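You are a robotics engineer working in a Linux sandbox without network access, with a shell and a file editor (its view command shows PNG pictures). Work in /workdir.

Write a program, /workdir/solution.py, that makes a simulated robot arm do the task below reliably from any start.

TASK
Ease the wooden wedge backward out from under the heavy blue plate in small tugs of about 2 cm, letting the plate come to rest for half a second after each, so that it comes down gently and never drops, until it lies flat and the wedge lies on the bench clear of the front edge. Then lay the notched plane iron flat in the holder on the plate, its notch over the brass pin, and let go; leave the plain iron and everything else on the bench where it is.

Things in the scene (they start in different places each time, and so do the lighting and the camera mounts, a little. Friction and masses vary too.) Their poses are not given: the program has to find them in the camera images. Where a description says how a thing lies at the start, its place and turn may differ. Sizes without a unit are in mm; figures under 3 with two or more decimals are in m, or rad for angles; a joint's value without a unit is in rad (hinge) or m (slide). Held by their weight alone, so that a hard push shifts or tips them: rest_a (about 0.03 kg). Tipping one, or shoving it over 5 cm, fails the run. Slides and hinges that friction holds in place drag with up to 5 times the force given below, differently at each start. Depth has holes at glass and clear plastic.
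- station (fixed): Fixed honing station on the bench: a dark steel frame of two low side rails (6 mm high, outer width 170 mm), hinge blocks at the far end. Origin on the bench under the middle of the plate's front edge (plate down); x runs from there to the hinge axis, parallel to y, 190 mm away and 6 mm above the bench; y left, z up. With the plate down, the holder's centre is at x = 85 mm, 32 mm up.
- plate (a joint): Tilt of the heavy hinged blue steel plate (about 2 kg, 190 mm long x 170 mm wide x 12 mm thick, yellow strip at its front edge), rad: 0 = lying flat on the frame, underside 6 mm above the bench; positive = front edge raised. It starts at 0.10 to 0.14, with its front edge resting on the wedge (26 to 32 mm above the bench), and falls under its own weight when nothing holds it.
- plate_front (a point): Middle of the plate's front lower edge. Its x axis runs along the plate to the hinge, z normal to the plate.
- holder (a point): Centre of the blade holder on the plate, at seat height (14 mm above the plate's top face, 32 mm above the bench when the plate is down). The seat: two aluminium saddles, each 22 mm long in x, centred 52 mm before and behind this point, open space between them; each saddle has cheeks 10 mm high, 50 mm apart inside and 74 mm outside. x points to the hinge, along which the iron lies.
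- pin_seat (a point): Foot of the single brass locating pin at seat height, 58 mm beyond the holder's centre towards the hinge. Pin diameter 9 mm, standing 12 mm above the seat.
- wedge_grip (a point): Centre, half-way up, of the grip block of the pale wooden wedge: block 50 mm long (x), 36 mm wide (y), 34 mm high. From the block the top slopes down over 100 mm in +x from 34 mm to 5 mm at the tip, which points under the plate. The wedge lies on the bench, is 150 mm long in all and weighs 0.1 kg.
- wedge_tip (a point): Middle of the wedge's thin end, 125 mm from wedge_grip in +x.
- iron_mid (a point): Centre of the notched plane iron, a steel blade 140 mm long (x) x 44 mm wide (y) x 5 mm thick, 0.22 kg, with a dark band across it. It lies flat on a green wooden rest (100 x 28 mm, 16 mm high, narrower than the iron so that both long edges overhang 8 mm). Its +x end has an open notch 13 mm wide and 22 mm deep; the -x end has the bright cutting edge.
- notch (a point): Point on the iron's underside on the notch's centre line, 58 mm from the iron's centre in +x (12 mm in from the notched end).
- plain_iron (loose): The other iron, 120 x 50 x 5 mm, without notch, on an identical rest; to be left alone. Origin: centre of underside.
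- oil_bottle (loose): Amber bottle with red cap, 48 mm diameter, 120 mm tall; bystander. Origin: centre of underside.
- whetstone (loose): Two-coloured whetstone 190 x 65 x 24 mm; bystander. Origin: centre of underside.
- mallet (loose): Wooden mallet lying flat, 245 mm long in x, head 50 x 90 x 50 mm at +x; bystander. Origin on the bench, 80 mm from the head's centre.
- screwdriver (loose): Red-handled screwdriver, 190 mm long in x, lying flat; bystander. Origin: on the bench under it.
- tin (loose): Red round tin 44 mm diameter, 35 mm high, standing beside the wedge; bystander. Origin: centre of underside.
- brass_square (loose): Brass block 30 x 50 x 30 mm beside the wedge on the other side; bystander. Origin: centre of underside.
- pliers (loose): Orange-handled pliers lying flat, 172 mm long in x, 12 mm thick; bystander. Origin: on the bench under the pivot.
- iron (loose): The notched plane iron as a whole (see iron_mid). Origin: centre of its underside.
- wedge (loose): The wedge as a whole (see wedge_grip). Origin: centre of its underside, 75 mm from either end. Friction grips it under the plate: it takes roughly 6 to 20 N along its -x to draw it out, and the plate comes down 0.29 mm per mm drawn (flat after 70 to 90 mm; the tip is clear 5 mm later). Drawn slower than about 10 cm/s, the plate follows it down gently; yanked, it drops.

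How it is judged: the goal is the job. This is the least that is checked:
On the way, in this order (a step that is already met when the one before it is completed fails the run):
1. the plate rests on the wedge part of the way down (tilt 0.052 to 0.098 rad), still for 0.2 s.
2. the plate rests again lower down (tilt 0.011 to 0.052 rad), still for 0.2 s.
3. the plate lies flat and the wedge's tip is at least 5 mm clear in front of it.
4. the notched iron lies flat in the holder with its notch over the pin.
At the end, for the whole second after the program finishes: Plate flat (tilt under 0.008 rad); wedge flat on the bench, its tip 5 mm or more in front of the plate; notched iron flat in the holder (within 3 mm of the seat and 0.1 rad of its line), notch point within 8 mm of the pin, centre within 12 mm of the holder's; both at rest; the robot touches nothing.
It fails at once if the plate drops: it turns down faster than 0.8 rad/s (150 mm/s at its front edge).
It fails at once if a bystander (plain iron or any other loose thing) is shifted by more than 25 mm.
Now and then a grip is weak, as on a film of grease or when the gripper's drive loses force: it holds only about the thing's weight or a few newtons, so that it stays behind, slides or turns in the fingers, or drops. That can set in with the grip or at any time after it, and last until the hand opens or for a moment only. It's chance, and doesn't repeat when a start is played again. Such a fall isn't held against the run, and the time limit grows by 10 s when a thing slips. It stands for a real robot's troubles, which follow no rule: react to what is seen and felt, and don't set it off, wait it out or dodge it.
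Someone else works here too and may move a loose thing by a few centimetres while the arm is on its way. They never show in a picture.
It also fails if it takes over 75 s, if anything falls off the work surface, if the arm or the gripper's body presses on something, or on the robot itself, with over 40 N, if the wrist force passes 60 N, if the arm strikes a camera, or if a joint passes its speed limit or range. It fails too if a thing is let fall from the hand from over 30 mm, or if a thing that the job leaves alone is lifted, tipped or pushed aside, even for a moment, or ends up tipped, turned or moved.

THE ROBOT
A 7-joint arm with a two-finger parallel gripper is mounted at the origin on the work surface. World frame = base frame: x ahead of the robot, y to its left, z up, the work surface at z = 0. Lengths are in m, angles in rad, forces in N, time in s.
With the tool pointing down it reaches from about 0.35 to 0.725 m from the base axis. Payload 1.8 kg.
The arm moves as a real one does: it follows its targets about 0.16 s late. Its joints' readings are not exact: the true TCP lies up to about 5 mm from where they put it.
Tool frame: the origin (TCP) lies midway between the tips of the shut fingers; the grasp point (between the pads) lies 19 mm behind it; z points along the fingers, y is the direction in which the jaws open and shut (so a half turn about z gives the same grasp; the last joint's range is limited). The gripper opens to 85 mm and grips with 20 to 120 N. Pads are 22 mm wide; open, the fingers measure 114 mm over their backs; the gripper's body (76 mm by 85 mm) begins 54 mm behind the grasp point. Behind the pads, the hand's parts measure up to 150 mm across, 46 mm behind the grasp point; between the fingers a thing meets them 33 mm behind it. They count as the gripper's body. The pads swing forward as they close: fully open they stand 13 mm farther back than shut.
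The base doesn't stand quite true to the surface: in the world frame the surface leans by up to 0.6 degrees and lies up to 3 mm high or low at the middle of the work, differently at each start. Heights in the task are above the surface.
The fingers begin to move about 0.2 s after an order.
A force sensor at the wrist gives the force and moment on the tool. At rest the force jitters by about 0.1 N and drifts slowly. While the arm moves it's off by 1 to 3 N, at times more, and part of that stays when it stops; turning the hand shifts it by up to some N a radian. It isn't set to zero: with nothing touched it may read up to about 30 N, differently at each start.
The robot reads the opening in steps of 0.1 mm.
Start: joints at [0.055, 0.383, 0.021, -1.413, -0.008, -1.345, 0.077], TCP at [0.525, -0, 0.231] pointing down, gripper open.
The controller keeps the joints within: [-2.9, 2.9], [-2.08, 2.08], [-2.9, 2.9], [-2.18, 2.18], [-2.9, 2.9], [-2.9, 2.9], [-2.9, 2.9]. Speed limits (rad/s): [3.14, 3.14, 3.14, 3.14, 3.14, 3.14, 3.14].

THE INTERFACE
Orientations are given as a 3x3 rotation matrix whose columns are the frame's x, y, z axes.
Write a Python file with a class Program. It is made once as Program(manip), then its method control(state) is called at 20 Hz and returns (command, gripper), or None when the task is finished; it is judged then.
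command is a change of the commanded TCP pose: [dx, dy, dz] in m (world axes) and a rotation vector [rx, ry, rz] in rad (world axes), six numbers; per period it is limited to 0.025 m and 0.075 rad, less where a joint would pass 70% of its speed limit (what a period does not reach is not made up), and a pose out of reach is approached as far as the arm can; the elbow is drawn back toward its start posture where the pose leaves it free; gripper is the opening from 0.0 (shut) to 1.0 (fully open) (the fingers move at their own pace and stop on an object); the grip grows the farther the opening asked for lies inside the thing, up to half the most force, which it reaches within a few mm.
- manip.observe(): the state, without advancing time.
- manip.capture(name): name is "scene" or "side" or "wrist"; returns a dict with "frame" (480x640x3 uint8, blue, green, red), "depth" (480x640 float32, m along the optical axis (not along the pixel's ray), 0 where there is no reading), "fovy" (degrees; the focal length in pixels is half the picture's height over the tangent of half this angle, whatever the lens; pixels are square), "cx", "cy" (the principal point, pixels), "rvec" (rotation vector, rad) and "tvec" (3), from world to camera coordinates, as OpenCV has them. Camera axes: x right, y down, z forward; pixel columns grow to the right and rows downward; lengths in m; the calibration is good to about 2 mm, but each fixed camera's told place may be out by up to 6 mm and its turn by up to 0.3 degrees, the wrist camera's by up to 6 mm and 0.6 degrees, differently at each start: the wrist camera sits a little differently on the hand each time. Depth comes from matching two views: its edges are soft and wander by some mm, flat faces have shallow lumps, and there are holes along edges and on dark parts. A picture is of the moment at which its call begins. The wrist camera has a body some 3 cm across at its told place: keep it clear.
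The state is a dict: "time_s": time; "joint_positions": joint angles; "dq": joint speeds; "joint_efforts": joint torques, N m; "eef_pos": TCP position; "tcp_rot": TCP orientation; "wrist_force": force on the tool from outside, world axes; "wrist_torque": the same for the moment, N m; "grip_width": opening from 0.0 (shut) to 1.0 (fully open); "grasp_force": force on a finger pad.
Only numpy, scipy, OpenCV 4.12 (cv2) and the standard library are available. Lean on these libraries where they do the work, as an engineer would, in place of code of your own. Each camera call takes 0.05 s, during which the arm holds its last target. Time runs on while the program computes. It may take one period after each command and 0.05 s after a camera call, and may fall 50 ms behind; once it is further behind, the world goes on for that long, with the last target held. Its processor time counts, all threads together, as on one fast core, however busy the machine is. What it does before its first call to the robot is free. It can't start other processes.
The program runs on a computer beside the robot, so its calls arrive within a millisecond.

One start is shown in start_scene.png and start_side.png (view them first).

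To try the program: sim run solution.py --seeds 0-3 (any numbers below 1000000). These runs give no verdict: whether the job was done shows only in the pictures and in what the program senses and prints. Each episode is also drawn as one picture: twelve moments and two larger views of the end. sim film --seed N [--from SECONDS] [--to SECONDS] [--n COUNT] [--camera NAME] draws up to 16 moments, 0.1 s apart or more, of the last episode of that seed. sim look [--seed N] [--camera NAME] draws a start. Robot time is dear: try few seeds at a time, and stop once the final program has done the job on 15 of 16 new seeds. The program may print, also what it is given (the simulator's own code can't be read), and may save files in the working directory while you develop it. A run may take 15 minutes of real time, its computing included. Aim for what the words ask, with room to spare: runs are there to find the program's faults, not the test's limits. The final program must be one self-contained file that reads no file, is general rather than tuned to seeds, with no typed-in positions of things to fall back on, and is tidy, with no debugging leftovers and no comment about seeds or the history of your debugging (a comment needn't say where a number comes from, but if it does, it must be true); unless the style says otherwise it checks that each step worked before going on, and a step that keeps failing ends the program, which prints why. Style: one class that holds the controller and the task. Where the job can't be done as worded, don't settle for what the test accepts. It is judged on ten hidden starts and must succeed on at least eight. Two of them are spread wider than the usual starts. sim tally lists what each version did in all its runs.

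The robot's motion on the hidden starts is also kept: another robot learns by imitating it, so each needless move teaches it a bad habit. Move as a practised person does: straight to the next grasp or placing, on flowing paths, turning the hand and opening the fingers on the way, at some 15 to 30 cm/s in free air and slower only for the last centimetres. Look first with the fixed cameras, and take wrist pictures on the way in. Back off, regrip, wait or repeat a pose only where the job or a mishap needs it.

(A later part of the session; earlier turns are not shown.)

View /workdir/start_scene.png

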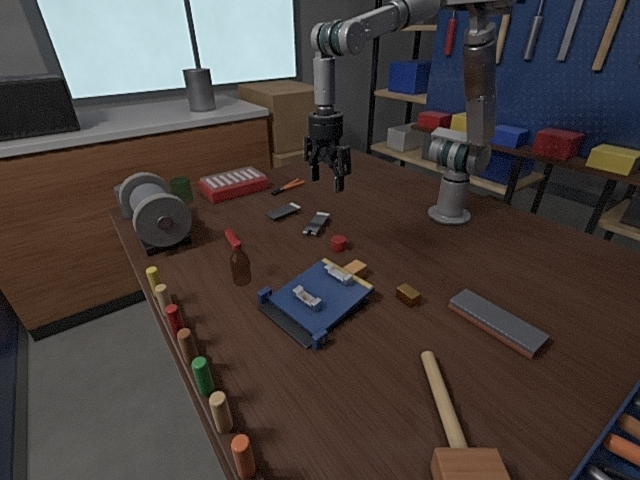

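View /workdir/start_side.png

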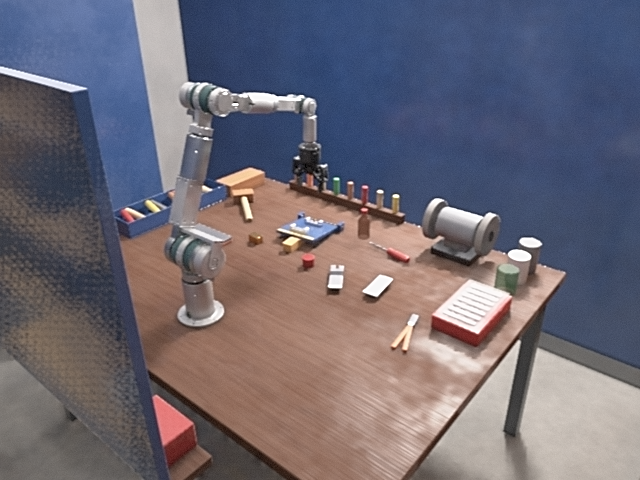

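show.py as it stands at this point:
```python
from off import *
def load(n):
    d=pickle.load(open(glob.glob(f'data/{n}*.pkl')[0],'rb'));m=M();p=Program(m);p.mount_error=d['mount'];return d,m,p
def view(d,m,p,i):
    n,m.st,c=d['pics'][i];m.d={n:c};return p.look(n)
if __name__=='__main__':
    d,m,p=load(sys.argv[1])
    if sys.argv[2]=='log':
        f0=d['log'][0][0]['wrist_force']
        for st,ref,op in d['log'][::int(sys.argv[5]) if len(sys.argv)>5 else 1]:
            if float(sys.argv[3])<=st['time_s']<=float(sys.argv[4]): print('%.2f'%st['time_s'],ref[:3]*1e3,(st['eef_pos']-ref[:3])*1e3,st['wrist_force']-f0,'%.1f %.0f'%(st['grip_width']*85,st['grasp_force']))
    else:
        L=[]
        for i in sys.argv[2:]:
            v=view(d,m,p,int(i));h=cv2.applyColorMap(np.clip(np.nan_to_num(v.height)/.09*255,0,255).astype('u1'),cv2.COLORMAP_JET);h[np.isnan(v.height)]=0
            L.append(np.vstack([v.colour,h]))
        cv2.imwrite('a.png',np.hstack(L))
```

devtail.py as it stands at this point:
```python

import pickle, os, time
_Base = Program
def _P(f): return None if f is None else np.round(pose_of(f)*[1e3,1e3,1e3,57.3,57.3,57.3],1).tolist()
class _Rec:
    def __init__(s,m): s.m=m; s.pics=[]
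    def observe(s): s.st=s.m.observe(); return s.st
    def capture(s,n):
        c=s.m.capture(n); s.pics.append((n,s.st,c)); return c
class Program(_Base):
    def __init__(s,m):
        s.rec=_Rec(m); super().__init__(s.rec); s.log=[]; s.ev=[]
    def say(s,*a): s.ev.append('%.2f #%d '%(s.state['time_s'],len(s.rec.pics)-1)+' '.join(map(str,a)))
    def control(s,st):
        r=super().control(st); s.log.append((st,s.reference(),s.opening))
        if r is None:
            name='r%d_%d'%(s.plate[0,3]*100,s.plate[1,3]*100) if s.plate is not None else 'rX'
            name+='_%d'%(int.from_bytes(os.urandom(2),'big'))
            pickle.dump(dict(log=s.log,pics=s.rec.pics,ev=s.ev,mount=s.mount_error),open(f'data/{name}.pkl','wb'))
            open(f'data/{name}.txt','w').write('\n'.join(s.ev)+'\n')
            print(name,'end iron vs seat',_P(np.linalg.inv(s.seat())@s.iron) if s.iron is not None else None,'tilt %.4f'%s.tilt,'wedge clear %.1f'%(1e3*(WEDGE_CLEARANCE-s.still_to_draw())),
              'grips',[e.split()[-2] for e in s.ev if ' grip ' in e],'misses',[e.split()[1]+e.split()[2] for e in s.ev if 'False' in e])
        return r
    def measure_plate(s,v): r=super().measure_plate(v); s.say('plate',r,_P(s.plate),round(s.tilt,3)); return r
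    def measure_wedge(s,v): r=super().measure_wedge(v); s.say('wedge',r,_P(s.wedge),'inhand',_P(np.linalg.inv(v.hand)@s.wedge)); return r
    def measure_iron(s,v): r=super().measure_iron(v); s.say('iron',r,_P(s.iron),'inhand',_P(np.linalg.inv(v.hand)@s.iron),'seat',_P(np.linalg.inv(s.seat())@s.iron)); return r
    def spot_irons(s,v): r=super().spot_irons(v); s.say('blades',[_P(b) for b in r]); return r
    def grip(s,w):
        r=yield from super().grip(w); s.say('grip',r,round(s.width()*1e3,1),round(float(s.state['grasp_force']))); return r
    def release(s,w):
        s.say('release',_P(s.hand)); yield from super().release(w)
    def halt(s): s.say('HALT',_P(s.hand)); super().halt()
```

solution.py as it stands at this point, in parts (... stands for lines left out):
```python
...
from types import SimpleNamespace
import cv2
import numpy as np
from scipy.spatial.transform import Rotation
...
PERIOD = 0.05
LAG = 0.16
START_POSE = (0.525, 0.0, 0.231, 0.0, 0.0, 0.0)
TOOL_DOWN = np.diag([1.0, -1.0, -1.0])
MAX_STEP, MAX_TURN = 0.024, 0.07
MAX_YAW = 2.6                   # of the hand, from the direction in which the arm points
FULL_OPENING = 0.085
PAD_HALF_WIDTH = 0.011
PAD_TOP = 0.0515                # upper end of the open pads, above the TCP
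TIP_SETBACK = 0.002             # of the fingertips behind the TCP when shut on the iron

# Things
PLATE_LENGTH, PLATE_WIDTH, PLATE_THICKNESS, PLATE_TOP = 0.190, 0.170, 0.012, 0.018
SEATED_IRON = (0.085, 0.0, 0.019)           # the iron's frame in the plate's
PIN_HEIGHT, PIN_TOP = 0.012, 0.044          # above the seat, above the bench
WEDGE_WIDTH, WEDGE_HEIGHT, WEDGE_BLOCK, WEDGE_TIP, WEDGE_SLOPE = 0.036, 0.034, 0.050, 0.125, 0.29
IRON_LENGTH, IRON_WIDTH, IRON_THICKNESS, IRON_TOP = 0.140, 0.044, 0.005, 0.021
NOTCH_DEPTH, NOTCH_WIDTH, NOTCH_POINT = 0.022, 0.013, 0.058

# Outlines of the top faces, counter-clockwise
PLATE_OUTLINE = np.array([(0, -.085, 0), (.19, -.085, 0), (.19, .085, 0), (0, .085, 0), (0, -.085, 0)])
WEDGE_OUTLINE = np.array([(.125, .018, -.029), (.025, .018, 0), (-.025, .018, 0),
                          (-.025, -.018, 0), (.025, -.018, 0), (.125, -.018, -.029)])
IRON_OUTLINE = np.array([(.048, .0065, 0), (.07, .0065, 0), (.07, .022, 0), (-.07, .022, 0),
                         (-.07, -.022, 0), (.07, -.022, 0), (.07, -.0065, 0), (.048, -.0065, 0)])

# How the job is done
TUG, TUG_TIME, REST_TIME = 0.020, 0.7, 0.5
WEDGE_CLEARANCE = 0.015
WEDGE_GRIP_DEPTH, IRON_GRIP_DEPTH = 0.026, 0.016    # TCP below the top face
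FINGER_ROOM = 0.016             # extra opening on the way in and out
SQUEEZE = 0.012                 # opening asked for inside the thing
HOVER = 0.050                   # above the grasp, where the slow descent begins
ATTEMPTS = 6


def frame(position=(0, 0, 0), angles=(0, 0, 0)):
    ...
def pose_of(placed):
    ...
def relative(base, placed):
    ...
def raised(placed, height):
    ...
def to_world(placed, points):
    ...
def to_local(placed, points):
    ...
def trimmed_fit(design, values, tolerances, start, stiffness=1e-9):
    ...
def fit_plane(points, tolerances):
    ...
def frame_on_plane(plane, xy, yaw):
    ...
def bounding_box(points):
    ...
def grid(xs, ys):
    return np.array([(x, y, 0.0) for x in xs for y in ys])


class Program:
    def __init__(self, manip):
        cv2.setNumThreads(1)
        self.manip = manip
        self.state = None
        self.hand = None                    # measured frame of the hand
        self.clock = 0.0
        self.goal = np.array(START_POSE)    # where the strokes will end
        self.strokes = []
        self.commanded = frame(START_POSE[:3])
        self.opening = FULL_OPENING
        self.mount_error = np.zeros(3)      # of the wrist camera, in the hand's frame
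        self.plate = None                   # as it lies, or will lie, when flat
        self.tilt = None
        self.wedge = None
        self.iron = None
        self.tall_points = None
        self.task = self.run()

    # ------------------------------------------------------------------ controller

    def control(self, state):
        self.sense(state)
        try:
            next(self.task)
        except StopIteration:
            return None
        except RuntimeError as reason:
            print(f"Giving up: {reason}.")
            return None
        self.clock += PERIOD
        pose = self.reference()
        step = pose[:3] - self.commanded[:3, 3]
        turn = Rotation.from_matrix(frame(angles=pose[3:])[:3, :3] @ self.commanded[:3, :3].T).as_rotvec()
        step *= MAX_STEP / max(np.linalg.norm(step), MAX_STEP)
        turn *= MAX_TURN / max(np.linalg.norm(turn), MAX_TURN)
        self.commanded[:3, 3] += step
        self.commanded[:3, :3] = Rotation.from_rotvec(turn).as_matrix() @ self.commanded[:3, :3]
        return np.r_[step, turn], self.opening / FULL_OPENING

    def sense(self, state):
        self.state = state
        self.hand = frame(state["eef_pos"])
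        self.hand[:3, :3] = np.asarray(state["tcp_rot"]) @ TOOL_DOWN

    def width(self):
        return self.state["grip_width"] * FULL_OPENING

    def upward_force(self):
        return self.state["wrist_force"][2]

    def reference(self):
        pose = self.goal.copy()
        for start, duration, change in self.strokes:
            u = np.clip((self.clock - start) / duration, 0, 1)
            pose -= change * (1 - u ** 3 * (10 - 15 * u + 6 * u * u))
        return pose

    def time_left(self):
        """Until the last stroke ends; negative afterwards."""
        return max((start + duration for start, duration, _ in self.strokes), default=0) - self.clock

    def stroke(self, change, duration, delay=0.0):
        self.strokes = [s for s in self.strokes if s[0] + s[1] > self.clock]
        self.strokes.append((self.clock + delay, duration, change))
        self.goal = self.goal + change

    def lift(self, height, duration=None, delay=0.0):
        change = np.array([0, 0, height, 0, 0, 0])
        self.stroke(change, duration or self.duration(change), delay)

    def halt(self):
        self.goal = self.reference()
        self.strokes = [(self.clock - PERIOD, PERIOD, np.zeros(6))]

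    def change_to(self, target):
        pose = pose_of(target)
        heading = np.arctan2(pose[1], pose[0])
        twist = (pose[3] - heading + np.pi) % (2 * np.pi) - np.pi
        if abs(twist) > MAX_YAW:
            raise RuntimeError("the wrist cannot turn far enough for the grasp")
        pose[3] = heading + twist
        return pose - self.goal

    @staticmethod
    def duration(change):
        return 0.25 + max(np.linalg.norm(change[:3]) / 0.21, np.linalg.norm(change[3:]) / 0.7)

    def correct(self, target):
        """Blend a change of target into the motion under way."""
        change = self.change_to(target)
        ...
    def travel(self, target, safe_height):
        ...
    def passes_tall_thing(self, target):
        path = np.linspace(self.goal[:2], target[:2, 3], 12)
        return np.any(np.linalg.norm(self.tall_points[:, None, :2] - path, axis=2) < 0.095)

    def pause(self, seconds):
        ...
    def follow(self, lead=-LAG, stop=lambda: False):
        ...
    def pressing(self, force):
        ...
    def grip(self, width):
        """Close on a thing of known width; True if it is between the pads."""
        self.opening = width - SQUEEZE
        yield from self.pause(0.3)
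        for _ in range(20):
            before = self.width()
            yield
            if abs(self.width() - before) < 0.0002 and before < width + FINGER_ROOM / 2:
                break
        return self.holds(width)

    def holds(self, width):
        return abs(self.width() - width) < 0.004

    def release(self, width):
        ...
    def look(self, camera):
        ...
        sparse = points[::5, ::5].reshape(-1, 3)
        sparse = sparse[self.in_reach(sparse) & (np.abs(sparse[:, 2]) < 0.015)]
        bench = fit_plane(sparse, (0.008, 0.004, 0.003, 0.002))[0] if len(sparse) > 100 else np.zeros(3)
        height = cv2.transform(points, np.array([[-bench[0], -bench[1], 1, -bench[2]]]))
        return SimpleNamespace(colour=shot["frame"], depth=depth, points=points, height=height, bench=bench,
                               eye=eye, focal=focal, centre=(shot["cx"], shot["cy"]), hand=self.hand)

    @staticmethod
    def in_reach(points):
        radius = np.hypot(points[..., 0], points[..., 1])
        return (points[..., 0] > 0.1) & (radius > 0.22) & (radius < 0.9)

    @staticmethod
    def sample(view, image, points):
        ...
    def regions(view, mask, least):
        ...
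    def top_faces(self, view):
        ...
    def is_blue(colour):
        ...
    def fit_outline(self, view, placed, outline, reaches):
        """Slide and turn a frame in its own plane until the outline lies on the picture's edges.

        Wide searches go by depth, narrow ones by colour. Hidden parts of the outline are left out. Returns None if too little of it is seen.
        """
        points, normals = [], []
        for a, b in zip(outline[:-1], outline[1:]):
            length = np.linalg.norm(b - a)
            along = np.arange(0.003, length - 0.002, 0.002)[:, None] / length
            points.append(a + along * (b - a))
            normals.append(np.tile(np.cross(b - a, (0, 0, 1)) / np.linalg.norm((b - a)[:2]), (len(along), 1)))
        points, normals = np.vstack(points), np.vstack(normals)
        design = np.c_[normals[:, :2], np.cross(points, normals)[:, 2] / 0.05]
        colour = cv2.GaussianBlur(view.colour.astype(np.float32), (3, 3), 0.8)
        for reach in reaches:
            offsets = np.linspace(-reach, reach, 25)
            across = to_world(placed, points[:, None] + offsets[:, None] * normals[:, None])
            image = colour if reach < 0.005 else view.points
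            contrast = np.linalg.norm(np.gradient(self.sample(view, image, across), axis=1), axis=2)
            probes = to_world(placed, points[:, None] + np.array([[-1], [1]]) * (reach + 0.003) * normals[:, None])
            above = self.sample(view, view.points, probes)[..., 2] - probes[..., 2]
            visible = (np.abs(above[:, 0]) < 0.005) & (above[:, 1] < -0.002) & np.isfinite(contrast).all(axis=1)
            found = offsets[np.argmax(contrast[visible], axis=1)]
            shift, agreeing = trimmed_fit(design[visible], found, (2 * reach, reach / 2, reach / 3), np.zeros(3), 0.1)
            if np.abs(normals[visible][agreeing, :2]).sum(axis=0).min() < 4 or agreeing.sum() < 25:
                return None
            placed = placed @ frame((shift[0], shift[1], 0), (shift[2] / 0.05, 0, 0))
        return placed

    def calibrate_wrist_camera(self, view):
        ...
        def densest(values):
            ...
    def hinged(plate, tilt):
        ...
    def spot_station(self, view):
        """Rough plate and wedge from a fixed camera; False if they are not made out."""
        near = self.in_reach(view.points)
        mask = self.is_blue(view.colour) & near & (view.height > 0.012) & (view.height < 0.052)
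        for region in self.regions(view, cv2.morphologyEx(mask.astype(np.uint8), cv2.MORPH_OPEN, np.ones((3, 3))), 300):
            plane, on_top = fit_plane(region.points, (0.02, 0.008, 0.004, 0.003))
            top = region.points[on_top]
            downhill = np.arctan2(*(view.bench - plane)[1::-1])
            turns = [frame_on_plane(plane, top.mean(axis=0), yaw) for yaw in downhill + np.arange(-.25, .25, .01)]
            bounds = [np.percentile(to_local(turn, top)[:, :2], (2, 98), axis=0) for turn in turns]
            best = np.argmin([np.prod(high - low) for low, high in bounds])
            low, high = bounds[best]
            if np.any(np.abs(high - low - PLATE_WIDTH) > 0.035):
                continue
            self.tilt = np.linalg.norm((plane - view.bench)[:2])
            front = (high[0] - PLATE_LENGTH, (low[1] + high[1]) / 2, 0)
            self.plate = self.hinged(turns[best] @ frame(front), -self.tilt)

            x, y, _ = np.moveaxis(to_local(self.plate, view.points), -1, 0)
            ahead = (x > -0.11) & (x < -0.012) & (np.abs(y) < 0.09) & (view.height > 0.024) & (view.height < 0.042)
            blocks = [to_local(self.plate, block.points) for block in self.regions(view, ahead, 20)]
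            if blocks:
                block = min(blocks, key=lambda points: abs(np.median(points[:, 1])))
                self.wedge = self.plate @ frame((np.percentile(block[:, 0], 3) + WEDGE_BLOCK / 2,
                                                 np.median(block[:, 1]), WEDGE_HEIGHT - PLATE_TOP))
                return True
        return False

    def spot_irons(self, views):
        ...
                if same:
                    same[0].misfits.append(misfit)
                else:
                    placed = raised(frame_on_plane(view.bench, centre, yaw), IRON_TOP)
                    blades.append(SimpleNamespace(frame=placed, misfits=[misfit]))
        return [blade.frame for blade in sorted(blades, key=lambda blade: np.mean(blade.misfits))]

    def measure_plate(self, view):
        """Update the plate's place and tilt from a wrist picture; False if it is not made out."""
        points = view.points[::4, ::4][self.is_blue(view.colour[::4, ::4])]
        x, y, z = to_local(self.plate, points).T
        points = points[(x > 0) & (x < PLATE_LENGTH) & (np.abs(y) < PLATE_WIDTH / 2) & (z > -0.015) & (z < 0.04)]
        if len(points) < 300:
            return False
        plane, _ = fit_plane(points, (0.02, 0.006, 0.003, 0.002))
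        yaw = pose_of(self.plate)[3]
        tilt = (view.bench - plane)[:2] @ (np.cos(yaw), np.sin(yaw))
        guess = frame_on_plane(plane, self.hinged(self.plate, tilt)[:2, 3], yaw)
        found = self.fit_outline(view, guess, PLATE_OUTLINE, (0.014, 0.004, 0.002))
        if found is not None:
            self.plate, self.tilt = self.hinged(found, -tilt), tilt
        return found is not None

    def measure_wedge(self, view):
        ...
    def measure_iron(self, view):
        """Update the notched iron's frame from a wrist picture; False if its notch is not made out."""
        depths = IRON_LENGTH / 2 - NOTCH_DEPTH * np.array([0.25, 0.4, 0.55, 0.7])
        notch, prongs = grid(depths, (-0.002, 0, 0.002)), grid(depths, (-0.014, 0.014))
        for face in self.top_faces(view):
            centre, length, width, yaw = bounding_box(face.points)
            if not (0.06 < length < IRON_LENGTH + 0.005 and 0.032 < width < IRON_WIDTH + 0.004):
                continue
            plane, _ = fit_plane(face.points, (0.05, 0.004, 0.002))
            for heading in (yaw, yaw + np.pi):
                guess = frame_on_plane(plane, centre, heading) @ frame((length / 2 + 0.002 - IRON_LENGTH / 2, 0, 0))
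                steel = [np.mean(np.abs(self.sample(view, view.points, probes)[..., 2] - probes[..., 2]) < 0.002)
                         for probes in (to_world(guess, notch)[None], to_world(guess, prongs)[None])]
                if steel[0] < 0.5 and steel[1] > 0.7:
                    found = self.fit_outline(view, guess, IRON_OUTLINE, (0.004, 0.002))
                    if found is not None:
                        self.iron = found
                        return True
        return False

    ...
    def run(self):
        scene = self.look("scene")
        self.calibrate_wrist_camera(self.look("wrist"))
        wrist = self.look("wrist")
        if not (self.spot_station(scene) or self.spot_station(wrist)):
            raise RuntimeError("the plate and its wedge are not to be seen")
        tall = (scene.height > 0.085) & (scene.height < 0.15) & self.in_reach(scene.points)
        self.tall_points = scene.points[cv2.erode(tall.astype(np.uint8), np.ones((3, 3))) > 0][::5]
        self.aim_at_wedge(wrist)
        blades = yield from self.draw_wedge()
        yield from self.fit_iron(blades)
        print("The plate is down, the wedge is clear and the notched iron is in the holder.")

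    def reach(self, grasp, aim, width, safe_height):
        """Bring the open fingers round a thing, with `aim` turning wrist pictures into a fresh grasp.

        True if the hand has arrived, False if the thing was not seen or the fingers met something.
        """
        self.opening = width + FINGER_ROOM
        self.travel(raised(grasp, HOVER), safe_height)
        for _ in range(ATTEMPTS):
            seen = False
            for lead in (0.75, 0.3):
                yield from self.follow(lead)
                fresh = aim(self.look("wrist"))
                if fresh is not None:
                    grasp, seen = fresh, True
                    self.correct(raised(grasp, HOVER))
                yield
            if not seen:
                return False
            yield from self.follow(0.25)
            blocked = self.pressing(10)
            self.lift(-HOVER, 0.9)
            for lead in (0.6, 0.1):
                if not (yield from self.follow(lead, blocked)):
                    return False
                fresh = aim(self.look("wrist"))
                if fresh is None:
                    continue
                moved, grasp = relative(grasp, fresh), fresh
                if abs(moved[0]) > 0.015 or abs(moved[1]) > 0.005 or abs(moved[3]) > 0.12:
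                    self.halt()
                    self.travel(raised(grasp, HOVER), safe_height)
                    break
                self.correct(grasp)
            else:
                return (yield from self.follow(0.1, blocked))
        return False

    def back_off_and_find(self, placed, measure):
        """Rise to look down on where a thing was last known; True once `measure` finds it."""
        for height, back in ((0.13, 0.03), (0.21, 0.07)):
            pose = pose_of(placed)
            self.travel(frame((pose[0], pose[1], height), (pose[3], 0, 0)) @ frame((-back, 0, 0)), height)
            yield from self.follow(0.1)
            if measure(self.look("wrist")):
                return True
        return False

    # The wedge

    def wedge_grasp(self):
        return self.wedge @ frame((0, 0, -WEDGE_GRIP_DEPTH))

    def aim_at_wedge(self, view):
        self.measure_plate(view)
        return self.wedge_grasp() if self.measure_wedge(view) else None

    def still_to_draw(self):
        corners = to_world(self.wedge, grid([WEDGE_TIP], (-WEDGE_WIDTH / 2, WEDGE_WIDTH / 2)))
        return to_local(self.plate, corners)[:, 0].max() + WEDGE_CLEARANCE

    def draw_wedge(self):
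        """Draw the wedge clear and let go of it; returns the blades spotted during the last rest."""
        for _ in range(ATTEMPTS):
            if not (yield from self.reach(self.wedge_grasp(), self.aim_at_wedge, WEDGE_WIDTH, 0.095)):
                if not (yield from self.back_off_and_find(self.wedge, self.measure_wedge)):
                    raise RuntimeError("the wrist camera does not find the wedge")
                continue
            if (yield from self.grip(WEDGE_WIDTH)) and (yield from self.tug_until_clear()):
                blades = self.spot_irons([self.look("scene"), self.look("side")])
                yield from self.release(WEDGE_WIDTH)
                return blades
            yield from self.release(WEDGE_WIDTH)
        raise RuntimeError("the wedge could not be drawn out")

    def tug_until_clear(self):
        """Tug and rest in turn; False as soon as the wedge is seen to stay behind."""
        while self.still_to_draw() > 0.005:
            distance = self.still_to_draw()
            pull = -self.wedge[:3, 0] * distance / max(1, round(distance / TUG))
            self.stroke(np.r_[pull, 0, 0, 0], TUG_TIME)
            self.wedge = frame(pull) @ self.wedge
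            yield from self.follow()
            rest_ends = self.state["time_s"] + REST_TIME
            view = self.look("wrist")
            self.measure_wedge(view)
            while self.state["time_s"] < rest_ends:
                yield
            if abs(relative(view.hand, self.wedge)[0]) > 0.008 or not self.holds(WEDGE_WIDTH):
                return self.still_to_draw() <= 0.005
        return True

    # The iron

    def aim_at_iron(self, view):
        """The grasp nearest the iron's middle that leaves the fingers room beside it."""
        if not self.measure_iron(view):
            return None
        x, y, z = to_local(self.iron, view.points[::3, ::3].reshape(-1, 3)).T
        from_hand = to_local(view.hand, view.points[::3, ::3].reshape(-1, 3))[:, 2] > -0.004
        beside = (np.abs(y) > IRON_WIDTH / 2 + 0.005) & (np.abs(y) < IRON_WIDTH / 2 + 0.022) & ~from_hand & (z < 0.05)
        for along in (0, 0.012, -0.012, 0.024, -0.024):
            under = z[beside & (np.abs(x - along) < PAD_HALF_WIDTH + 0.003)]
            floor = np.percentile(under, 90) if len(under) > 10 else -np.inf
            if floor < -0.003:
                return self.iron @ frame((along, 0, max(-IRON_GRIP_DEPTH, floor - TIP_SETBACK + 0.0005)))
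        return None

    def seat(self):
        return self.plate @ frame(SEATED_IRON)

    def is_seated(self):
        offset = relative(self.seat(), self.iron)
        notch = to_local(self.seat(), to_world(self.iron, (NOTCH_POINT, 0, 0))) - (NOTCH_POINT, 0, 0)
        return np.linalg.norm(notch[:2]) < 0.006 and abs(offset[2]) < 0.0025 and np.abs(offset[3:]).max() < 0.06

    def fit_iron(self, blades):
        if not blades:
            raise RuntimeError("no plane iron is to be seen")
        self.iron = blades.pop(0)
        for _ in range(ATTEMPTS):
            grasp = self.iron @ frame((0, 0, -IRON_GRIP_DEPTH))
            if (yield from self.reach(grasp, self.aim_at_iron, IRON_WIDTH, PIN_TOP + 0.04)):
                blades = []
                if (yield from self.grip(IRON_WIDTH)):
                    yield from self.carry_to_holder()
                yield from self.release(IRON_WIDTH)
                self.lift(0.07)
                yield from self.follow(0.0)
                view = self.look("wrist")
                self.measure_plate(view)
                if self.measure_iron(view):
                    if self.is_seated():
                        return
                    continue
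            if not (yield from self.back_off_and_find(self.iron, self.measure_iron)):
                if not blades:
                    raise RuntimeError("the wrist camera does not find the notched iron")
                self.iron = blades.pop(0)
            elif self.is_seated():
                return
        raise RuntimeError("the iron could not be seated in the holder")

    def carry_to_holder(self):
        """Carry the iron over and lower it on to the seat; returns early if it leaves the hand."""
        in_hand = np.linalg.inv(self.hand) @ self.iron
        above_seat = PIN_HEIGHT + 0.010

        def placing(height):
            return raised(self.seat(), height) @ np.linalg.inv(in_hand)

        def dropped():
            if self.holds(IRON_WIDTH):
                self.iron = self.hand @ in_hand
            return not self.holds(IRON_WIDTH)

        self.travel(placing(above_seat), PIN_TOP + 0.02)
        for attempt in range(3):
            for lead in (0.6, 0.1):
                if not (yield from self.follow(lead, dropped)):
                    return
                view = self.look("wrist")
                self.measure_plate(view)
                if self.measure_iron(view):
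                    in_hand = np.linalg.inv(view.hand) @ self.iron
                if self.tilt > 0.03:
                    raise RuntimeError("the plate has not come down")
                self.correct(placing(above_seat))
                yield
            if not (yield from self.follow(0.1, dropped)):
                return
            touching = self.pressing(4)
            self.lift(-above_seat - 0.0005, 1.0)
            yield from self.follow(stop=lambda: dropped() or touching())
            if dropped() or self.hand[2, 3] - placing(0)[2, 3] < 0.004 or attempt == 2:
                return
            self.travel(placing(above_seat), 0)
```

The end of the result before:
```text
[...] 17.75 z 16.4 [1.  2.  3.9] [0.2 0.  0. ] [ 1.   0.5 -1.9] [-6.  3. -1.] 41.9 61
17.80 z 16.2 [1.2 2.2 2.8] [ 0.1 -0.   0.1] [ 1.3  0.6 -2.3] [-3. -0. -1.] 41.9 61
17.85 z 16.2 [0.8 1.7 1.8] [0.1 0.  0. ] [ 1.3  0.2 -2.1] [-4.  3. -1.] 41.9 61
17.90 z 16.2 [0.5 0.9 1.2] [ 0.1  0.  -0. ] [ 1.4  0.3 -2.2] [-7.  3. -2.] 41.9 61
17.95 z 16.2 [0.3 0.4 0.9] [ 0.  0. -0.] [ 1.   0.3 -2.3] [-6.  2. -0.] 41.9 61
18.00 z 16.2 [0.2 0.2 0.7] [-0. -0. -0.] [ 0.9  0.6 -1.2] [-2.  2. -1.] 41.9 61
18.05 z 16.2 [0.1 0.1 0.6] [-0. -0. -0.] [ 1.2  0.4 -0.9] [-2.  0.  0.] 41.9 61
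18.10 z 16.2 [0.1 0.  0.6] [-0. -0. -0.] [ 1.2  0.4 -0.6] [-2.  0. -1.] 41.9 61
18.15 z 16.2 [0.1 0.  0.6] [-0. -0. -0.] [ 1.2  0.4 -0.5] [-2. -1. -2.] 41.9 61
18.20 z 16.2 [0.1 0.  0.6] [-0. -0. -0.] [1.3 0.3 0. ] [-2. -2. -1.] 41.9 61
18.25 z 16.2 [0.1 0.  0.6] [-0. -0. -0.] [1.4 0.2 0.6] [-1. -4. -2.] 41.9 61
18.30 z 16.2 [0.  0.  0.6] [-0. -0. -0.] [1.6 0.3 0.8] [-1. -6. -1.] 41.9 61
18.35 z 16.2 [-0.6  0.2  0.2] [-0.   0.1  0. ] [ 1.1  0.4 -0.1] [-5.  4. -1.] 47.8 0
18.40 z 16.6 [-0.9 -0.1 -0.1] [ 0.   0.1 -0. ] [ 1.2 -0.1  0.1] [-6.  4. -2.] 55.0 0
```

```bash
cd /workdir; cat > probe3.py <<'E'
import numpy as np, pickle
def S(u): u=np.clip(u,0,1); return u**3*(10-15*u+6*u*u)
class Program:
    def __init__(s, m): s.m=m; s.g=s.run(); s.c=np.array([.525,0,.231]); s.ref=s.c.copy(); s.h=[s.c.copy()]*5; s.K=0; s.log=[]; s.tag=None; s.trim=np.zeros(3); s.D=0
    def run(s):
        a=np.array([.42,-.2,.15]); b=np.array([.61,.08,.15]); p=s.ref.copy()
        for i in range(24): s.ref=p+(a-p)*S((i+1)/24); yield
        for K,D in ((0,0),(.6,0),(1.2,0),(1.2,.1),(2,.15)):
            s.K,s.D=K,D
            for g in (b,a):
                p=s.ref.copy()
                for i in range(62):
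                    t=(i+1)*.05; s.tag=(K,D,t)
                    s.ref=p+(g-p)*S(t/1.8)+np.array([0,0,-.02*S((t-1.4)/.4)-.022*S((t-1.8)/1.)]); yield
    def control(s, st):
        if next(s.g,1): pickle.dump(s.log,open('data/m3_%d.pkl'%abs(st['wrist_force'][1]*10),'wb')); return None
        exp=np.dot([.1,.35,.35,.2],s.h[:-5:-1]); e=exp-st['eef_pos']; de=(e-s.trim)/.05; s.trim=e
        s.log.append((s.tag,s.ref.copy(),st['eef_pos'],e))
        s.h.append(s.ref.copy()); want=s.ref+np.clip(s.K*e+s.D*de,-.006,.006)*[1,1,0]
        d=want-s.c; d*=.024/max(.024,np.linalg.norm(d)); s.c=s.c+d
        return np.r_[d,0,0,0],.5
E
sim run probe3.py --seeds 1; cat > v4.py <<'E'
import pickle,numpy as np,glob
np.set_printoptions(precision=1,suppress=True,linewidth=250)
for f in glob.glob('data/m3_*'):
  L=[l for l in pickle.load(open(f,'rb')) if l[0]]
  for i in range(0,len(L),62):
    B=L[i:i+62];print(B[0][0][:2])
    for a in(0,1): print('   ',np.array([b[3][a] for b in B[:36:3]])*1e3,np.array([(b[2]-b[1])[a] for b in B[36::2]])*1e3)
E
python3 v4.py
```

```text
seed 1: ran (33.5 s)
  peaks (forces smoothed over 0.04 s; joint_speed as a share of its limit): {'wrist_N': 5.13, 'joint_speed': 0.33}
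seed 1 drawn, picture: /workdir/pics/film_10_1.png
1 run
(0, 0)
    [-0.8  0.4  2.4  6.2  8.9 11.4 13.  13.5 12.9 11.   7.4  4.8] [-3.  -1.4 -0.4 -0.   0.1  2.2  1.5  0.2  0.1  0.  -0.   0.   0. ]
    [-2.7  0.   3.2  6.3 10.5 14.7 17.7 18.6 17.  10.4  6.5  1.3] [-0.7 -0.  -0.1  0.1  0.   0.7  0.8  0.2  0.1  0.1  0.  -0.  -0. ]
(0, 0)
    [ -0.   -0.2  -0.8  -4.2  -7.5 -10.7 -13.  -13.8 -11.7  -8.3  -5.9  -2.1] [ 1.   0.  -0.3 -0.3 -0.1  0.   0.   0.  -0.  -0.1 -0.  -0.   0. ]
    [  0.   -0.3  -3.6  -7.7 -11.  -14.7 -16.8 -17.  -15.3  -9.5  -6.5  -2.4] [ 1.1  0.2 -0.5 -0.7 -0.1  0.1  0.1  0.1  0.1  0.   0.  -0.  -0. ]
(0.6, 0)
    [-0.   0.2  2.3  5.5  6.   7.7  8.4  8.3  7.6  5.7  3.5  2. ] [-1.4 -0.1  0.8  1.5  1.5 -0.2 -0.6 -0.1 -0.  -0.  -0.  -0.   0. ]
    [ 0.   0.3  3.4  4.7  8.1 10.7 12.1 12.7 11.   3.8  2.6 -0.3] [-0.2  0.4  0.9  0.5 -0.6 -0.7 -0.1  0.5  0.3 -0.3 -0.2  0.2  0.2]
(0.6, 0)
    [-0.  -0.1 -0.8 -3.6 -5.8 -7.6 -8.8 -8.8 -6.  -4.3 -3.  -0. ] [ 0.6 -0.3 -0.5 -0.1  0.2  0.1 -0.  -0.  -0.  -0.  -0.   0.   0. ]
    [  0.1  -0.3  -3.5  -6.5  -7.2 -10.8 -10.9 -11.1  -9.3  -3.8  -3.5  -0. ] [ 0.7 -0.3 -0.7 -0.2  0.4  0.2  0.   0.   0.1  0.  -0.  -0.  -0. ]
(1.2, 0)
    [0.  0.2 2.2 4.4 4.2 6.3 7.  7.4 6.7 4.7 1.9 1.5] [-0.7  0.4  1.6  1.2 -1.2 -0.3  0.5  0.8 -0.8 -0.3  0.2  0.5 -0.2]
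    [ 0.   0.3  3.3  3.3  6.7  9.3 11.9 12.7 11.1  3.9  1.  -0.5] [-1.2  1.   1.5 -0.  -1.  -1.2  0.4  1.   0.3 -0.8 -1.  -1.  -0.2]
(1.2, 0)
    [ 0.4  0.3 -2.3 -2.6 -4.6 -6.1 -7.3 -7.9 -5.9 -2.6 -1.8  0.3] [ 0.8 -0.4 -0.5 -0.1  0.3  0.2 -0.1 -0.3  0.   0.2 -0.1 -0.2  0.1]
    [ -0.6  -1.7  -3.6  -3.2  -7.3  -8.8 -10.8 -11.   -9.3  -3.5  -1.3   0. ] [ 1.  -0.5 -0.6 -0.4  0.5  0.6 -0.1 -0.6  0.2  0.4 -0.2 -0.5  0.2]
(1.2, 0.1)
    [-0.1  0.3  1.9  3.1  3.4  6.4  6.6  6.8  6.2  4.3  3.1  0.9] [-1.1 -0.9 -0.1  0.4  2.1 -0.1  0.4 -0.   1.1  1.3 -1.6 -2.4  2. ]
    [-0.2  0.5  2.7  2.1  8.9  9.3 11.7 12.5 10.8  3.5  4.1  0.6] [ 2.  -3.6 -2.1  8.   0.8 -9.2 -5.7  8.8  2.1 -7.6 -4.5  9.5  2.3]
(1.2, 0.1)
    [-1.4  1.7 -3.8 -0.5 -5.5 -6.5 -6.7 -8.  -6.7 -5.  -3.3 -1.2] [ 1.5 -1.1 -0.2  0.4  1.1 -0.9 -0.7  2.   0.3 -1.2  0.3 -1.4  0.7]
    [  9.1  -5.9  -2.9   0.8 -23.9  -9.4 -15.4 -15.4 -10.8  -9.   -4.5  -2.4] [ 0.8  0.4  0.7  0.4 -0.6 -0.6 -1.   0.2  1.3  1.4 -1.2 -3.   2.6]
(2, 0.15)
    [-1.5  4.1 -3.1  6.6  6.2  8.3 10.9  6.1  5.7  4.1  1.7  1.6] [-0.1 -2.2  1.5  3.7 -3.3 -1.   2.2  1.  -2.8  0.4  1.3 -0.7 -1.2]
    [-3.5  8.1 -3.5 10.  13.4  7.3 24.1 13.3 11.1  8.4  1.5  6.1] [ -0.6   7.2  -1.  -11.9  -4.   12.5  -0.7 -11.3  -1.5  14.2  -1.   -9.9   2.1]
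(2, 0.15)
    [-0.6  0.4 -2.4 -0.7 -7.2 -5.6 -7.6 -7.1 -6.6 -3.4 -2.7  1.2] [ 2.4  7.6 -2.9 -5.9  3.   4.6 -7.1  1.8  6.1 -3.6 -4.4  4.3 -0. ]
    [-11.8   7.4  -6.8  -8.7  -3.1 -19.8  -7.7 -11.1 -11.1  -4.5  -4.2   1.5] [ -0.3  11.   -2.2 -10.4   7.    3.3  -9.7   1.   12.8  -3.1  -7.8  10.6   2.8]
```

```bash
cd /workdir; python3 - <<'E'
s=open('solution.py').read()
def rep(a,b):
    global s
    assert s.count(a)==1,a
    s=s.replace(a,b)
rep("""            if np.abs(normals[visible][agreeing, :2]).sum(axis=0).min() < 4 or agreeing.sum() < 25:
                return None
            placed = placed @ frame((shift[0], shift[1], 0), (shift[2] / 0.05, 0, 0))
        return placed
""","""            placed = placed @ frame((shift[0], shift[1], 0), (shift[2] / 0.05, 0, 0))
        support = np.abs(normals[visible][agreeing, :2]).sum(axis=0)
        return placed if support.min() >= 4 and support.sum() >= 25 else None
""")
rep("(0.014, 0.004, 0.002)","(0.014, 0.006, 0.003, 0.0015)")
rep("""    def measure_plate(self, view):
        \"\"\"Update the plate's place and tilt from a wrist picture; False if it is not made out.\"\"\"
        points = view.points[::4, ::4][self.is_blue(view.colour[::4, ::4])]
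""","""    def plate_top(self, view):
        \"\"\"The frame of the plate's top face and its tilt, from depth alone; None if it is not in view.\"\"\"
        points = view.points[::4, ::4][self.is_blue(view.colour[::4, ::4])]
""")
rep("""        if len(points) < 300:
            return False
""","""        if len(points) < 100:
            return None
""")
rep("""        guess = frame_on_plane(plane, self.hinged(self.plate, tilt)[:2, 3], yaw)
        found = self.fit_outline(view, guess, PLATE_OUTLINE, (0.014, 0.006, 0.003, 0.0015))
        if found is not None:
            self.plate, self.tilt = self.hinged(found, -tilt), tilt
        return found is not None
""","""        return SimpleNamespace(frame=frame_on_plane(plane, self.hinged(self.plate, tilt)[:2, 3], yaw), tilt=tilt)

    def measure_plate(self, view):
        \"\"\"Update the plate's frame from a wrist picture; False if it is not made out.\"\"\"
        top = self.plate_top(view)
        found = top and self.fit_outline(view, top.frame, PLATE_OUTLINE, (0.014, 0.006, 0.003, 0.0015))
        if found is not None:
            self.plate = self.hinged(found, -top.tilt)
        return found is not None
""")
rep("        self.tilt = None\n","")
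rep("            self.tilt = np.linalg.norm(","            tilt = np.linalg.norm(")
rep("frame(front), -self.tilt)","frame(front), -tilt)")
rep("""                steel = [np.mean(np.abs(self.sample(view, view.points, probes)[..., 2] - probes[..., 2]) < 0.002)
                         for probes in (to_world(guess, notch)[None], to_world(guess, prongs)[None])]
                if steel[0] < 0.5 and steel[1] > 0.7:
""","""                in_notch, on_prongs = (self.seen_above(view, to_world(guess, probes)[None]) for probes in (notch, prongs))
                hollow_or_pin = (np.abs(in_notch) > 0.002) & (in_notch < PIN_HEIGHT)
                if hollow_or_pin.mean() > 0.4 and np.mean(np.abs(on_prongs) < 0.002) > 0.7:
""")
rep("above = self.sample(view, view.points, probes)[..., 2] - probes[..., 2]","above = self.seen_above(view, probes)")
rep("""    @staticmethod
    def regions(""","""    def seen_above(self, view, points):
        \"\"\"How much higher than these points the surface is that shows in their place.\"\"\"
        return self.sample(view, view.points, points)[..., 2] - points[..., 2]

    @staticmethod
    def regions(""")
rep("""    @staticmethod
    def in_reach(""","""    def glance(self):
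        \"\"\"A wrist picture on the move; the steps before and after it make up for the period it takes.\"\"\"
        self.clock += PERIOD / 2
        yield
        self.clock += PERIOD / 2
        return self.look("wrist")

    @staticmethod
    def in_reach(""")
rep("axis=2) < 0.095)","axis=2) < 0.105)")
rep("""        self.tall_points = None
""","""        self.iron_grip = frame((IRON_BALANCE, 0, -IRON_GRIP_DEPTH))     # the grasp in the iron's frame
        self.tall_points = None
        self.rest_ends = 0.0
""")
rep("NOTCH_DEPTH, NOTCH_WIDTH, NOTCH_POINT = 0.022, 0.013, 0.058\n","NOTCH_DEPTH, NOTCH_POINT = 0.022, 0.058\nIRON_BALANCE = -0.003                       # the notch shifts its centre of mass\n")
rep("IRON_LENGTH, IRON_WIDTH, IRON_THICKNESS, IRON_TOP = 0.140, 0.044, 0.005, 0.021","IRON_LENGTH, IRON_WIDTH, IRON_TOP = 0.140, 0.044, 0.021")
rep("WEDGE_TIP, WEDGE_SLOPE = 0.036, 0.034, 0.050, 0.125, 0.29","WEDGE_TIP = 0.036, 0.034, 0.050, 0.125")
rep("WEDGE_CLEARANCE = 0.015\n","WEDGE_CLEARANCE = 0.010         # least gap between the wedge's tip and the plate\n")
rep("FINGER_ROOM = 0.016 ","FINGER_ROOM = 0.015 ")
rep("""        return self.holds(width)

    def holds(self, width):
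        return abs(self.width() - width) < 0.004
""","""        return not self.has_lost(width) and self.width() < width + 0.004

    def has_lost(self, width):
        return self.width() < width - SQUEEZE / 2
""")
s=s[:s.index("    def reach(self")]+'''    def reach(self, grasp, aim, width, safe_height):
        """Bring the open fingers round a thing, with `aim` turning wrist pictures into a fresh grasp.

        True if the hand has arrived, False if the thing was not seen or the fingers met something.
        """
        self.opening = width + FINGER_ROOM
        if self.straddles(self.hand, grasp, 0.04):
            self.correct(grasp)
            return (yield from self.follow(0.1, self.pressing(10)))
        self.travel(raised(grasp, HOVER), safe_height)
        for _ in range(ATTEMPTS):
            seen = False
            for lead in (0.75, 0.35):
                yield from self.follow(lead)
                fresh = aim((yield from self.glance()))
                if fresh is not None:
                    grasp, seen = fresh, True
                    self.correct(raised(grasp, HOVER))
            if not seen:
                return False
            yield from self.follow(0.25)
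            blocked = self.pressing(10)
            self.lift(-HOVER, 0.9)
            for lead in (0.65, 0.2):
                if not (yield from self.follow(lead, blocked)):
                    return False
                fresh = aim((yield from self.glance()))
                if fresh is None:
                    continue
                grasp, stale = fresh, grasp
                if not self.straddles(stale, grasp, 0.015):
                    self.halt()
                    self.travel(raised(grasp, HOVER), safe_height)
                    break
                self.correct(grasp)
            else:
                return (yield from self.follow(0.2, blocked))
        return False

    @staticmethod
    def straddles(hand, grasp, lengthwise):
        """Whether open fingers at `hand` can slide to `grasp` without being raised."""
        return np.all(np.abs(relative(hand, grasp)[:4]) < (lengthwise, 0.005, 0.006, 0.12))

    def rise_and_find(self, placed, measure):
        """Look down on where a thing was last known, from higher up if need be; True once found."""
        pose = pose_of(placed)
        for height, back in ((0.1, 0), (0.17, 0.03), (0.24, 0.08)):
            self.travel(frame((pose[0], pose[1], height), (pose[3], 0, 0)) @ frame((-back, 0, 0)), height)
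            yield from self.follow(0.0)
            if measure(self.look("wrist")) is not None:
                return True
        return False

    # The wedge

    def wedge_grasp(self):
        return self.wedge @ frame((0, 0, -WEDGE_GRIP_DEPTH))

    def aim_at_wedge(self, view):
        self.measure_plate(view)
        return self.wedge_grasp() if self.measure_wedge(view) else None

    def wedge_gap(self):
        """How far the wedge's tip lies in front of the plate."""
        corners = to_world(self.wedge, grid([WEDGE_TIP], (-WEDGE_WIDTH / 2, WEDGE_WIDTH / 2)))
        return -to_local(self.plate, corners)[:, 0].max()

    def draw_wedge(self):
        """Draw the wedge clear and let go of it."""
        for _ in range(ATTEMPTS):
            if not (yield from self.reach(self.wedge_grasp(), self.aim_at_wedge, WEDGE_WIDTH, 0.095)):
                if not (yield from self.rise_and_find(self.wedge, self.aim_at_wedge)):
                    raise RuntimeError("the wrist camera does not find the wedge")
                continue
            unloaded = self.state["wrist_force"].copy()
            if (yield from self.grip(WEDGE_WIDTH)):
                yield from self.tug_until_clear(unloaded)
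            if self.wedge_gap() >= WEDGE_CLEARANCE:
                return
            yield from self.release(WEDGE_WIDTH)
            self.measure_wedge(self.look("wrist"))
        raise RuntimeError("the wedge could not be drawn out")

    def rest(self):
        while self.state["time_s"] < self.rest_ends:
            yield

    def tug_until_clear(self, unloaded):
        """Tug and rest in turn, until the wedge is clear or is seen to have slipped in the fingers."""
        def jammed():
            return np.linalg.norm(self.state["wrist_force"] - unloaded) > 40

        give = 0.004        # how far the arm yields to the pull
        for _ in range(10):
            yield from self.rest()
            backward, in_hand = -self.wedge[:3, 0], np.linalg.inv(self.hand) @ self.wedge
            length = np.clip(WEDGE_CLEARANCE + 0.005 - self.wedge_gap(), 0.8 * TUG, TUG)
            ease = np.clip((self.upward_force() - unloaded[2] - 2) / 20000, -0.0004, 0.0008)
            self.stroke(np.r_[backward * (length + 0.8 * give) + (0, 0, ease), 0, 0, 0], TUG_TIME)
            yield from self.follow(stop=jammed)

            # Taking the tension out of the arm keeps the wedge from creeping on.
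            give = np.clip(backward @ (self.goal[:3] - self.hand[:3, 3]), 0, TUG)
            self.stroke(np.r_[-backward * give, 0, 0, 0], 0.1)
            yield from self.follow()
            self.rest_ends = self.state["time_s"] + REST_TIME
            self.wedge = self.hand @ in_hand
            self.measure_wedge(self.look("wrist"))
            slipped = abs(relative(self.hand, self.wedge)[0]) > 0.008 or self.has_lost(WEDGE_WIDTH)
            if slipped or self.wedge_gap() >= WEDGE_CLEARANCE:
                return

    # The iron

    def aim_at_iron(self, view):
        """The grasp nearest the iron's middle that leaves the fingers room beside it."""
        if not self.measure_iron(view):
            return None
        if view.hand[2, 3] > self.iron[2, 3] + 0.015:
            points = view.points[::3, ::3].reshape(-1, 3)
            x, y, z = to_local(self.iron, points[to_local(view.hand, points)[:, 2] < -0.004]).T
            beside = (np.abs(y) > IRON_WIDTH / 2 + 0.005) & (np.abs(y) < IRON_WIDTH / 2 + 0.022)
            for along in IRON_BALANCE + np.array([0, 0.012, -0.012, 0.024]):
                under = z[beside & (np.abs(x - along) < PAD_HALF_WIDTH + 0.003)]
                floor = np.percentile(under, 85) if len(under) > 10 else 0
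                if floor < -0.003:
                    self.iron_grip = frame((along, 0, max(-IRON_GRIP_DEPTH, floor - TIP_SETBACK + 0.0005)))
                    break
        return self.iron @ self.iron_grip

    def review_iron(self, view):
        self.measure_plate(view)
        return self.aim_at_iron(view)

    def seat(self):
        return self.plate @ frame(SEATED_IRON)

    def is_seated(self):
        offset = relative(self.seat(), self.iron)
        notch = to_local(self.seat(), to_world(self.iron, (NOTCH_POINT, 0, 0))) - (NOTCH_POINT, 0, 0)
        return np.linalg.norm(notch[:2]) < 0.006 and abs(offset[2]) < 0.0025 and np.abs(offset[3:]).max() < 0.06

    def fit_iron(self, blades):
        """Move the notched iron into the holder, picking it up again if it slips or sits badly."""
        self.iron = blades.pop(0)
        for _ in range(ATTEMPTS):
            if (yield from self.reach(self.iron @ self.iron_grip, self.aim_at_iron, IRON_WIDTH, PIN_TOP + 0.04)):
                blades = []
                if (yield from self.grip(IRON_WIDTH)):
                    yield from self.carry_to_holder()
                yield from self.release(IRON_WIDTH)
            if (yield from self.rise_and_find(self.iron, self.review_iron)):
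                if self.is_seated():
                    return
            elif blades:
                self.iron = blades.pop(0)
            else:
                raise RuntimeError("the wrist camera does not find the notched iron")
        raise RuntimeError("the iron could not be seated in the holder")

    def carry_to_holder(self):
        """Carry the iron over and lower it on to the seat; returns early if it leaves the hand."""
        in_hand = np.linalg.inv(self.hand) @ self.iron
        above_seat = PIN_HEIGHT + 0.007

        def placing(height):
            return raised(self.seat(), height) @ np.linalg.inv(in_hand)

        def dropped():
            lost = self.has_lost(IRON_WIDTH)
            if not lost:
                self.iron = self.hand @ in_hand
            return lost

        self.travel(placing(above_seat), PIN_TOP + 0.02)
        for tries_left in (2, 1, 0):
            for lead in (0.6, 0.15):
                if not (yield from self.follow(lead, dropped)):
                    return
                view = yield from self.glance()
                self.measure_plate(view)
                if self.measure_iron(view):
                    if to_local(self.iron, view.hand[:3, 3])[2] > 0.005:
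                        self.halt()
                        return
                    in_hand = np.linalg.inv(view.hand) @ self.iron
                self.correct(placing(above_seat))
            if not (yield from self.follow(0.15, dropped)):
                return
            for _ in range(20):
                if abs(relative(placing(above_seat), self.hand)[1]) < 0.0012:
                    break
                yield
            touching = self.pressing(4)
            self.lift(-above_seat - 0.001, 0.8)
            yield from self.follow(stop=lambda: dropped() or touching())
            if dropped() or self.hand[2, 3] - placing(0)[2, 3] < 0.004 or not tries_left:
                return
            self.travel(placing(above_seat), 0)
'''
rep("""        blades = yield from self.draw_wedge()
        yield from self.fit_iron(blades)
""","""
        yield from self.draw_wedge()
        scene = self.look("scene")
        top = self.plate_top(scene)
        if top and top.tilt > 0.03:
            raise RuntimeError("the wedge is out but the plate has not come down")
        blades = self.spot_irons([scene, self.look("side")])
        yield from self.release(WEDGE_WIDTH)
        yield from self.rest()

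        if not blades:
            raise RuntimeError("no plane iron is to be seen")
        yield from self.fit_iron(blades)
""")
open('solution.py','w').write(s)
d=open('devtail.py').read()
d=d.replace(",'tilt %.4f'%s.tilt","").replace("1e3*(WEDGE_CLEARANCE-s.still_to_draw())","1e3*s.wedge_gap()").replace(",round(s.tilt,3)","")
d=d.replace("    def halt(s)","""    def plate_top(s,v):
        r=super().plate_top(v)
        if r and v.focal<360: s.say('scenetilt %.3f'%r.tilt)
        return r
    def passes_tall_thing(s,t):
        path=np.linspace(s.goal[:2],t[:2,3],12); s.say('tall %.3f'%np.linalg.norm(s.tall_points[:,None,:2]-path,axis=2).min()); return super().passes_tall_thing(t)
    def halt(s)""")
open('devtail.py','w').write(d)
E
cat > stat.py <<'E'
from show import *
import os,re
for f in sorted(glob.glob('data/r*.pkl'),key=os.path.getmtime)[-int(sys.argv[1]):]:
    d=pickle.load(open(f,'rb'));ev=d['ev'];log=d['log']
    W=[eval(re.search(r'\[.*?\]',e).group()) for e in ev if ' wedge True' in e];W=np.array(W)[:,:2];st=np.linalg.norm(np.diff(W,axis=0),axis=1)
    t=np.array([l[0]['time_s'] for l in log]);X=np.array([l[0]['eef_pos'] for l in log]);R=np.array([l[1] for l in log]);F=np.array([l[0]['wrist_force'] for l in log]);F-=F[0]
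    tr=[float(e.split()[0]) for e in ev if 'release' in e];k=np.searchsorted(t,tr[-1]);zs=X[k,2]
    sel=[i for i in range(k-30,k) if .008<X[i,2]-zs<.014];ey=[((X[i]-R[i,:3])@frame(angles=(R[i,3],0,0))[:3,:3])[1]*1e3 for i in sel]
    k1=np.searchsorted(t,tr[0])
    print(f[5:-4],'T%.1f'%t[-1],'tugs',st[st>3].round(),'Fxy %.0f Fz %.0f'%(np.hypot(*F[:k1,:2].T).max(),F[:k1,2].max()),'ey',np.array(ey),'Frel %.1f'%F[k,2],'j4 %.2f r %.3f'%(min(l[0]['joint_positions'][3] for l in log),np.hypot(*X[:,:2].T).min()),'gap %.2f'%np.diff(t).max(),[e.split()[-1] for e in ev if 'tall' in e or 'scenetilt' in e],sum('HALT' in e for e in ev))
E
mv stat.py st8.py; cat solution.py devtail.py > dev.py; sim run dev.py --seeds 2-7; python3 st8.py 6
```

```text
seed 2: ran (20.95 s, 0.05 s of it while the program computed)
  peaks (forces smoothed over 0.04 s; joint_speed as a share of its limit): {'wrist_N': 11.16, 'joint_speed': 0.29}
  printed:
    The plate is down, the wedge is clear and the notched iron is in the holder.
    r47_3_50788 end iron vs seat [-0.2, -0.3, 0.2, 0.3, -0.1, -0.0] wedge clear 11.3 grips ['34.7', '41.9'] misses []
seed 3: ran (21.25 s)
  peaks (forces smoothed over 0.04 s; joint_speed as a share of its limit): {'wrist_N': 9.04, 'joint_speed': 0.23}
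  printed:
    The plate is down, the wedge is clear and the notched iron is in the holder.
    r47_21_46569 end iron vs seat [0.3, 0.7, 0.2, 0.3, -0.1, -0.1] wedge clear 10.9 grips ['34.7', '41.9'] misses []
seed 4: ran (19.35 s)
  peaks (forces smoothed over 0.04 s; joint_speed as a share of its limit): {'wrist_N': 8.37, 'joint_speed': 0.35}
  printed:
    The plate is down, the wedge is clear and the notched iron is in the holder.
    r55_13_34316 end iron vs seat [-0.4, -0.0, 0.2, -0.0, -0.1, -0.1] wedge clear 14.8 grips ['34.7', '41.8'] misses []
seed 5: ran (20.55 s)
  peaks (forces smoothed over 0.04 s; joint_speed as a share of its limit): {'wrist_N': 10.45, 'joint_speed': 0.25}
  printed:
    The plate is down, the wedge is clear and the notched iron is in the holder.
    r49_12_54546 end iron vs seat [-0.6, -0.1, 0.2, -0.2, -0.1, 0.0] wedge clear 14.3 grips ['34.7', '41.9'] misses []
seed 6: ran (21.45 s)
  peaks (forces smoothed over 0.04 s; joint_speed as a share of its limit): {'wrist_N': 8.72, 'joint_speed': 0.31}
  printed:
    The plate is down, the wedge is clear and the notched iron is in the holder.
    r54_12_40428 end iron vs seat [-0.0, 0.5, 0.2, -0.2, -0.1, 0.0] wedge clear 13.2 grips ['34.7', '41.9'] misses ['#18iron']
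seed 7: ran (18.65 s)
  peaks (forces smoothed over 0.04 s; joint_speed as a share of its limit): {'wrist_N': 9.59, 'joint_speed': 0.22}
  printed:
    The plate is down, the wedge is clear and the notched iron is in the holder.
    r50_13_33176 end iron vs seat [-0.2, 0.1, 0.2, 0.1, -0.1, -0.0] wedge clear 9.7 grips ['34.7', '41.8'] misses ['#14iron']
seed 2 drawn, picture: /workdir/pics/film_16_2.png
seed 3 drawn, picture: /workdir/pics/film_16_3.png
seed 4 drawn, picture: /workdir/pics/film_16_4.png
seed 5 drawn, picture: /workdir/pics/film_16_5.png
seed 6 drawn, picture: /workdir/pics/film_16_6.png
seed 7 drawn, picture: /workdir/pics/film_16_7.png
6 run
r47_21_46569 T19.9 tugs [19. 23. 19. 20. 13.] Fxy 3 Fz 9 ey [-0.2  0.4  0.7] Frel 1.6 j4 -2.12 r 0.362 gap 0.20 ['0.167', '0.001', '0.316', '0.220', '0.324'] 1
r49_12_54546 T19.2 tugs [18. 19. 19. 24. 16.] Fxy 5 Fz 11 ey [0.1 0.1 0.1] Frel 0.6 j4 -2.14 r 0.368 gap 0.20 ['0.138', '-0.001', '0.244', '0.134', '0.237'] 0
r55_13_34316 T18.0 tugs [19. 20. 24. 20. 15.] Fxy 5 Fz 9 ey [ 0.1 -0. ] Frel 1.2 j4 -1.97 r 0.414 gap 0.20 ['0.158', '-0.002', '0.260', '0.155', '0.203'] 0
r47_3_50788 T19.6 tugs [18. 19. 19. 24. 21.] Fxy 5 Fz 12 ey [0.4 0.2 0.2] Frel 1.5 j4 -2.17 r 0.342 gap 0.20 ['0.201', '-0.004', '0.355', '0.185', '0.195'] 0
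r50_13_33176 T17.3 tugs [19. 23. 20. 20. 20.] Fxy 4 Fz 9 ey [0.2 0.4] Frel 0.1 j4 -2.11 r 0.381 gap 0.20 ['0.195', '-0.001', '0.233', '0.216', '0.274'] 0
r54_12_40428 T20.1 tugs [19. 20. 23. 20. 19.] Fxy 3 Fz 9 ey [0.4 0.5 0.6] Frel -0.1 j4 -2.01 r 0.401 gap 0.20 ['0.135', '0.001', '0.253', '0.115', '0.206'] 0
```

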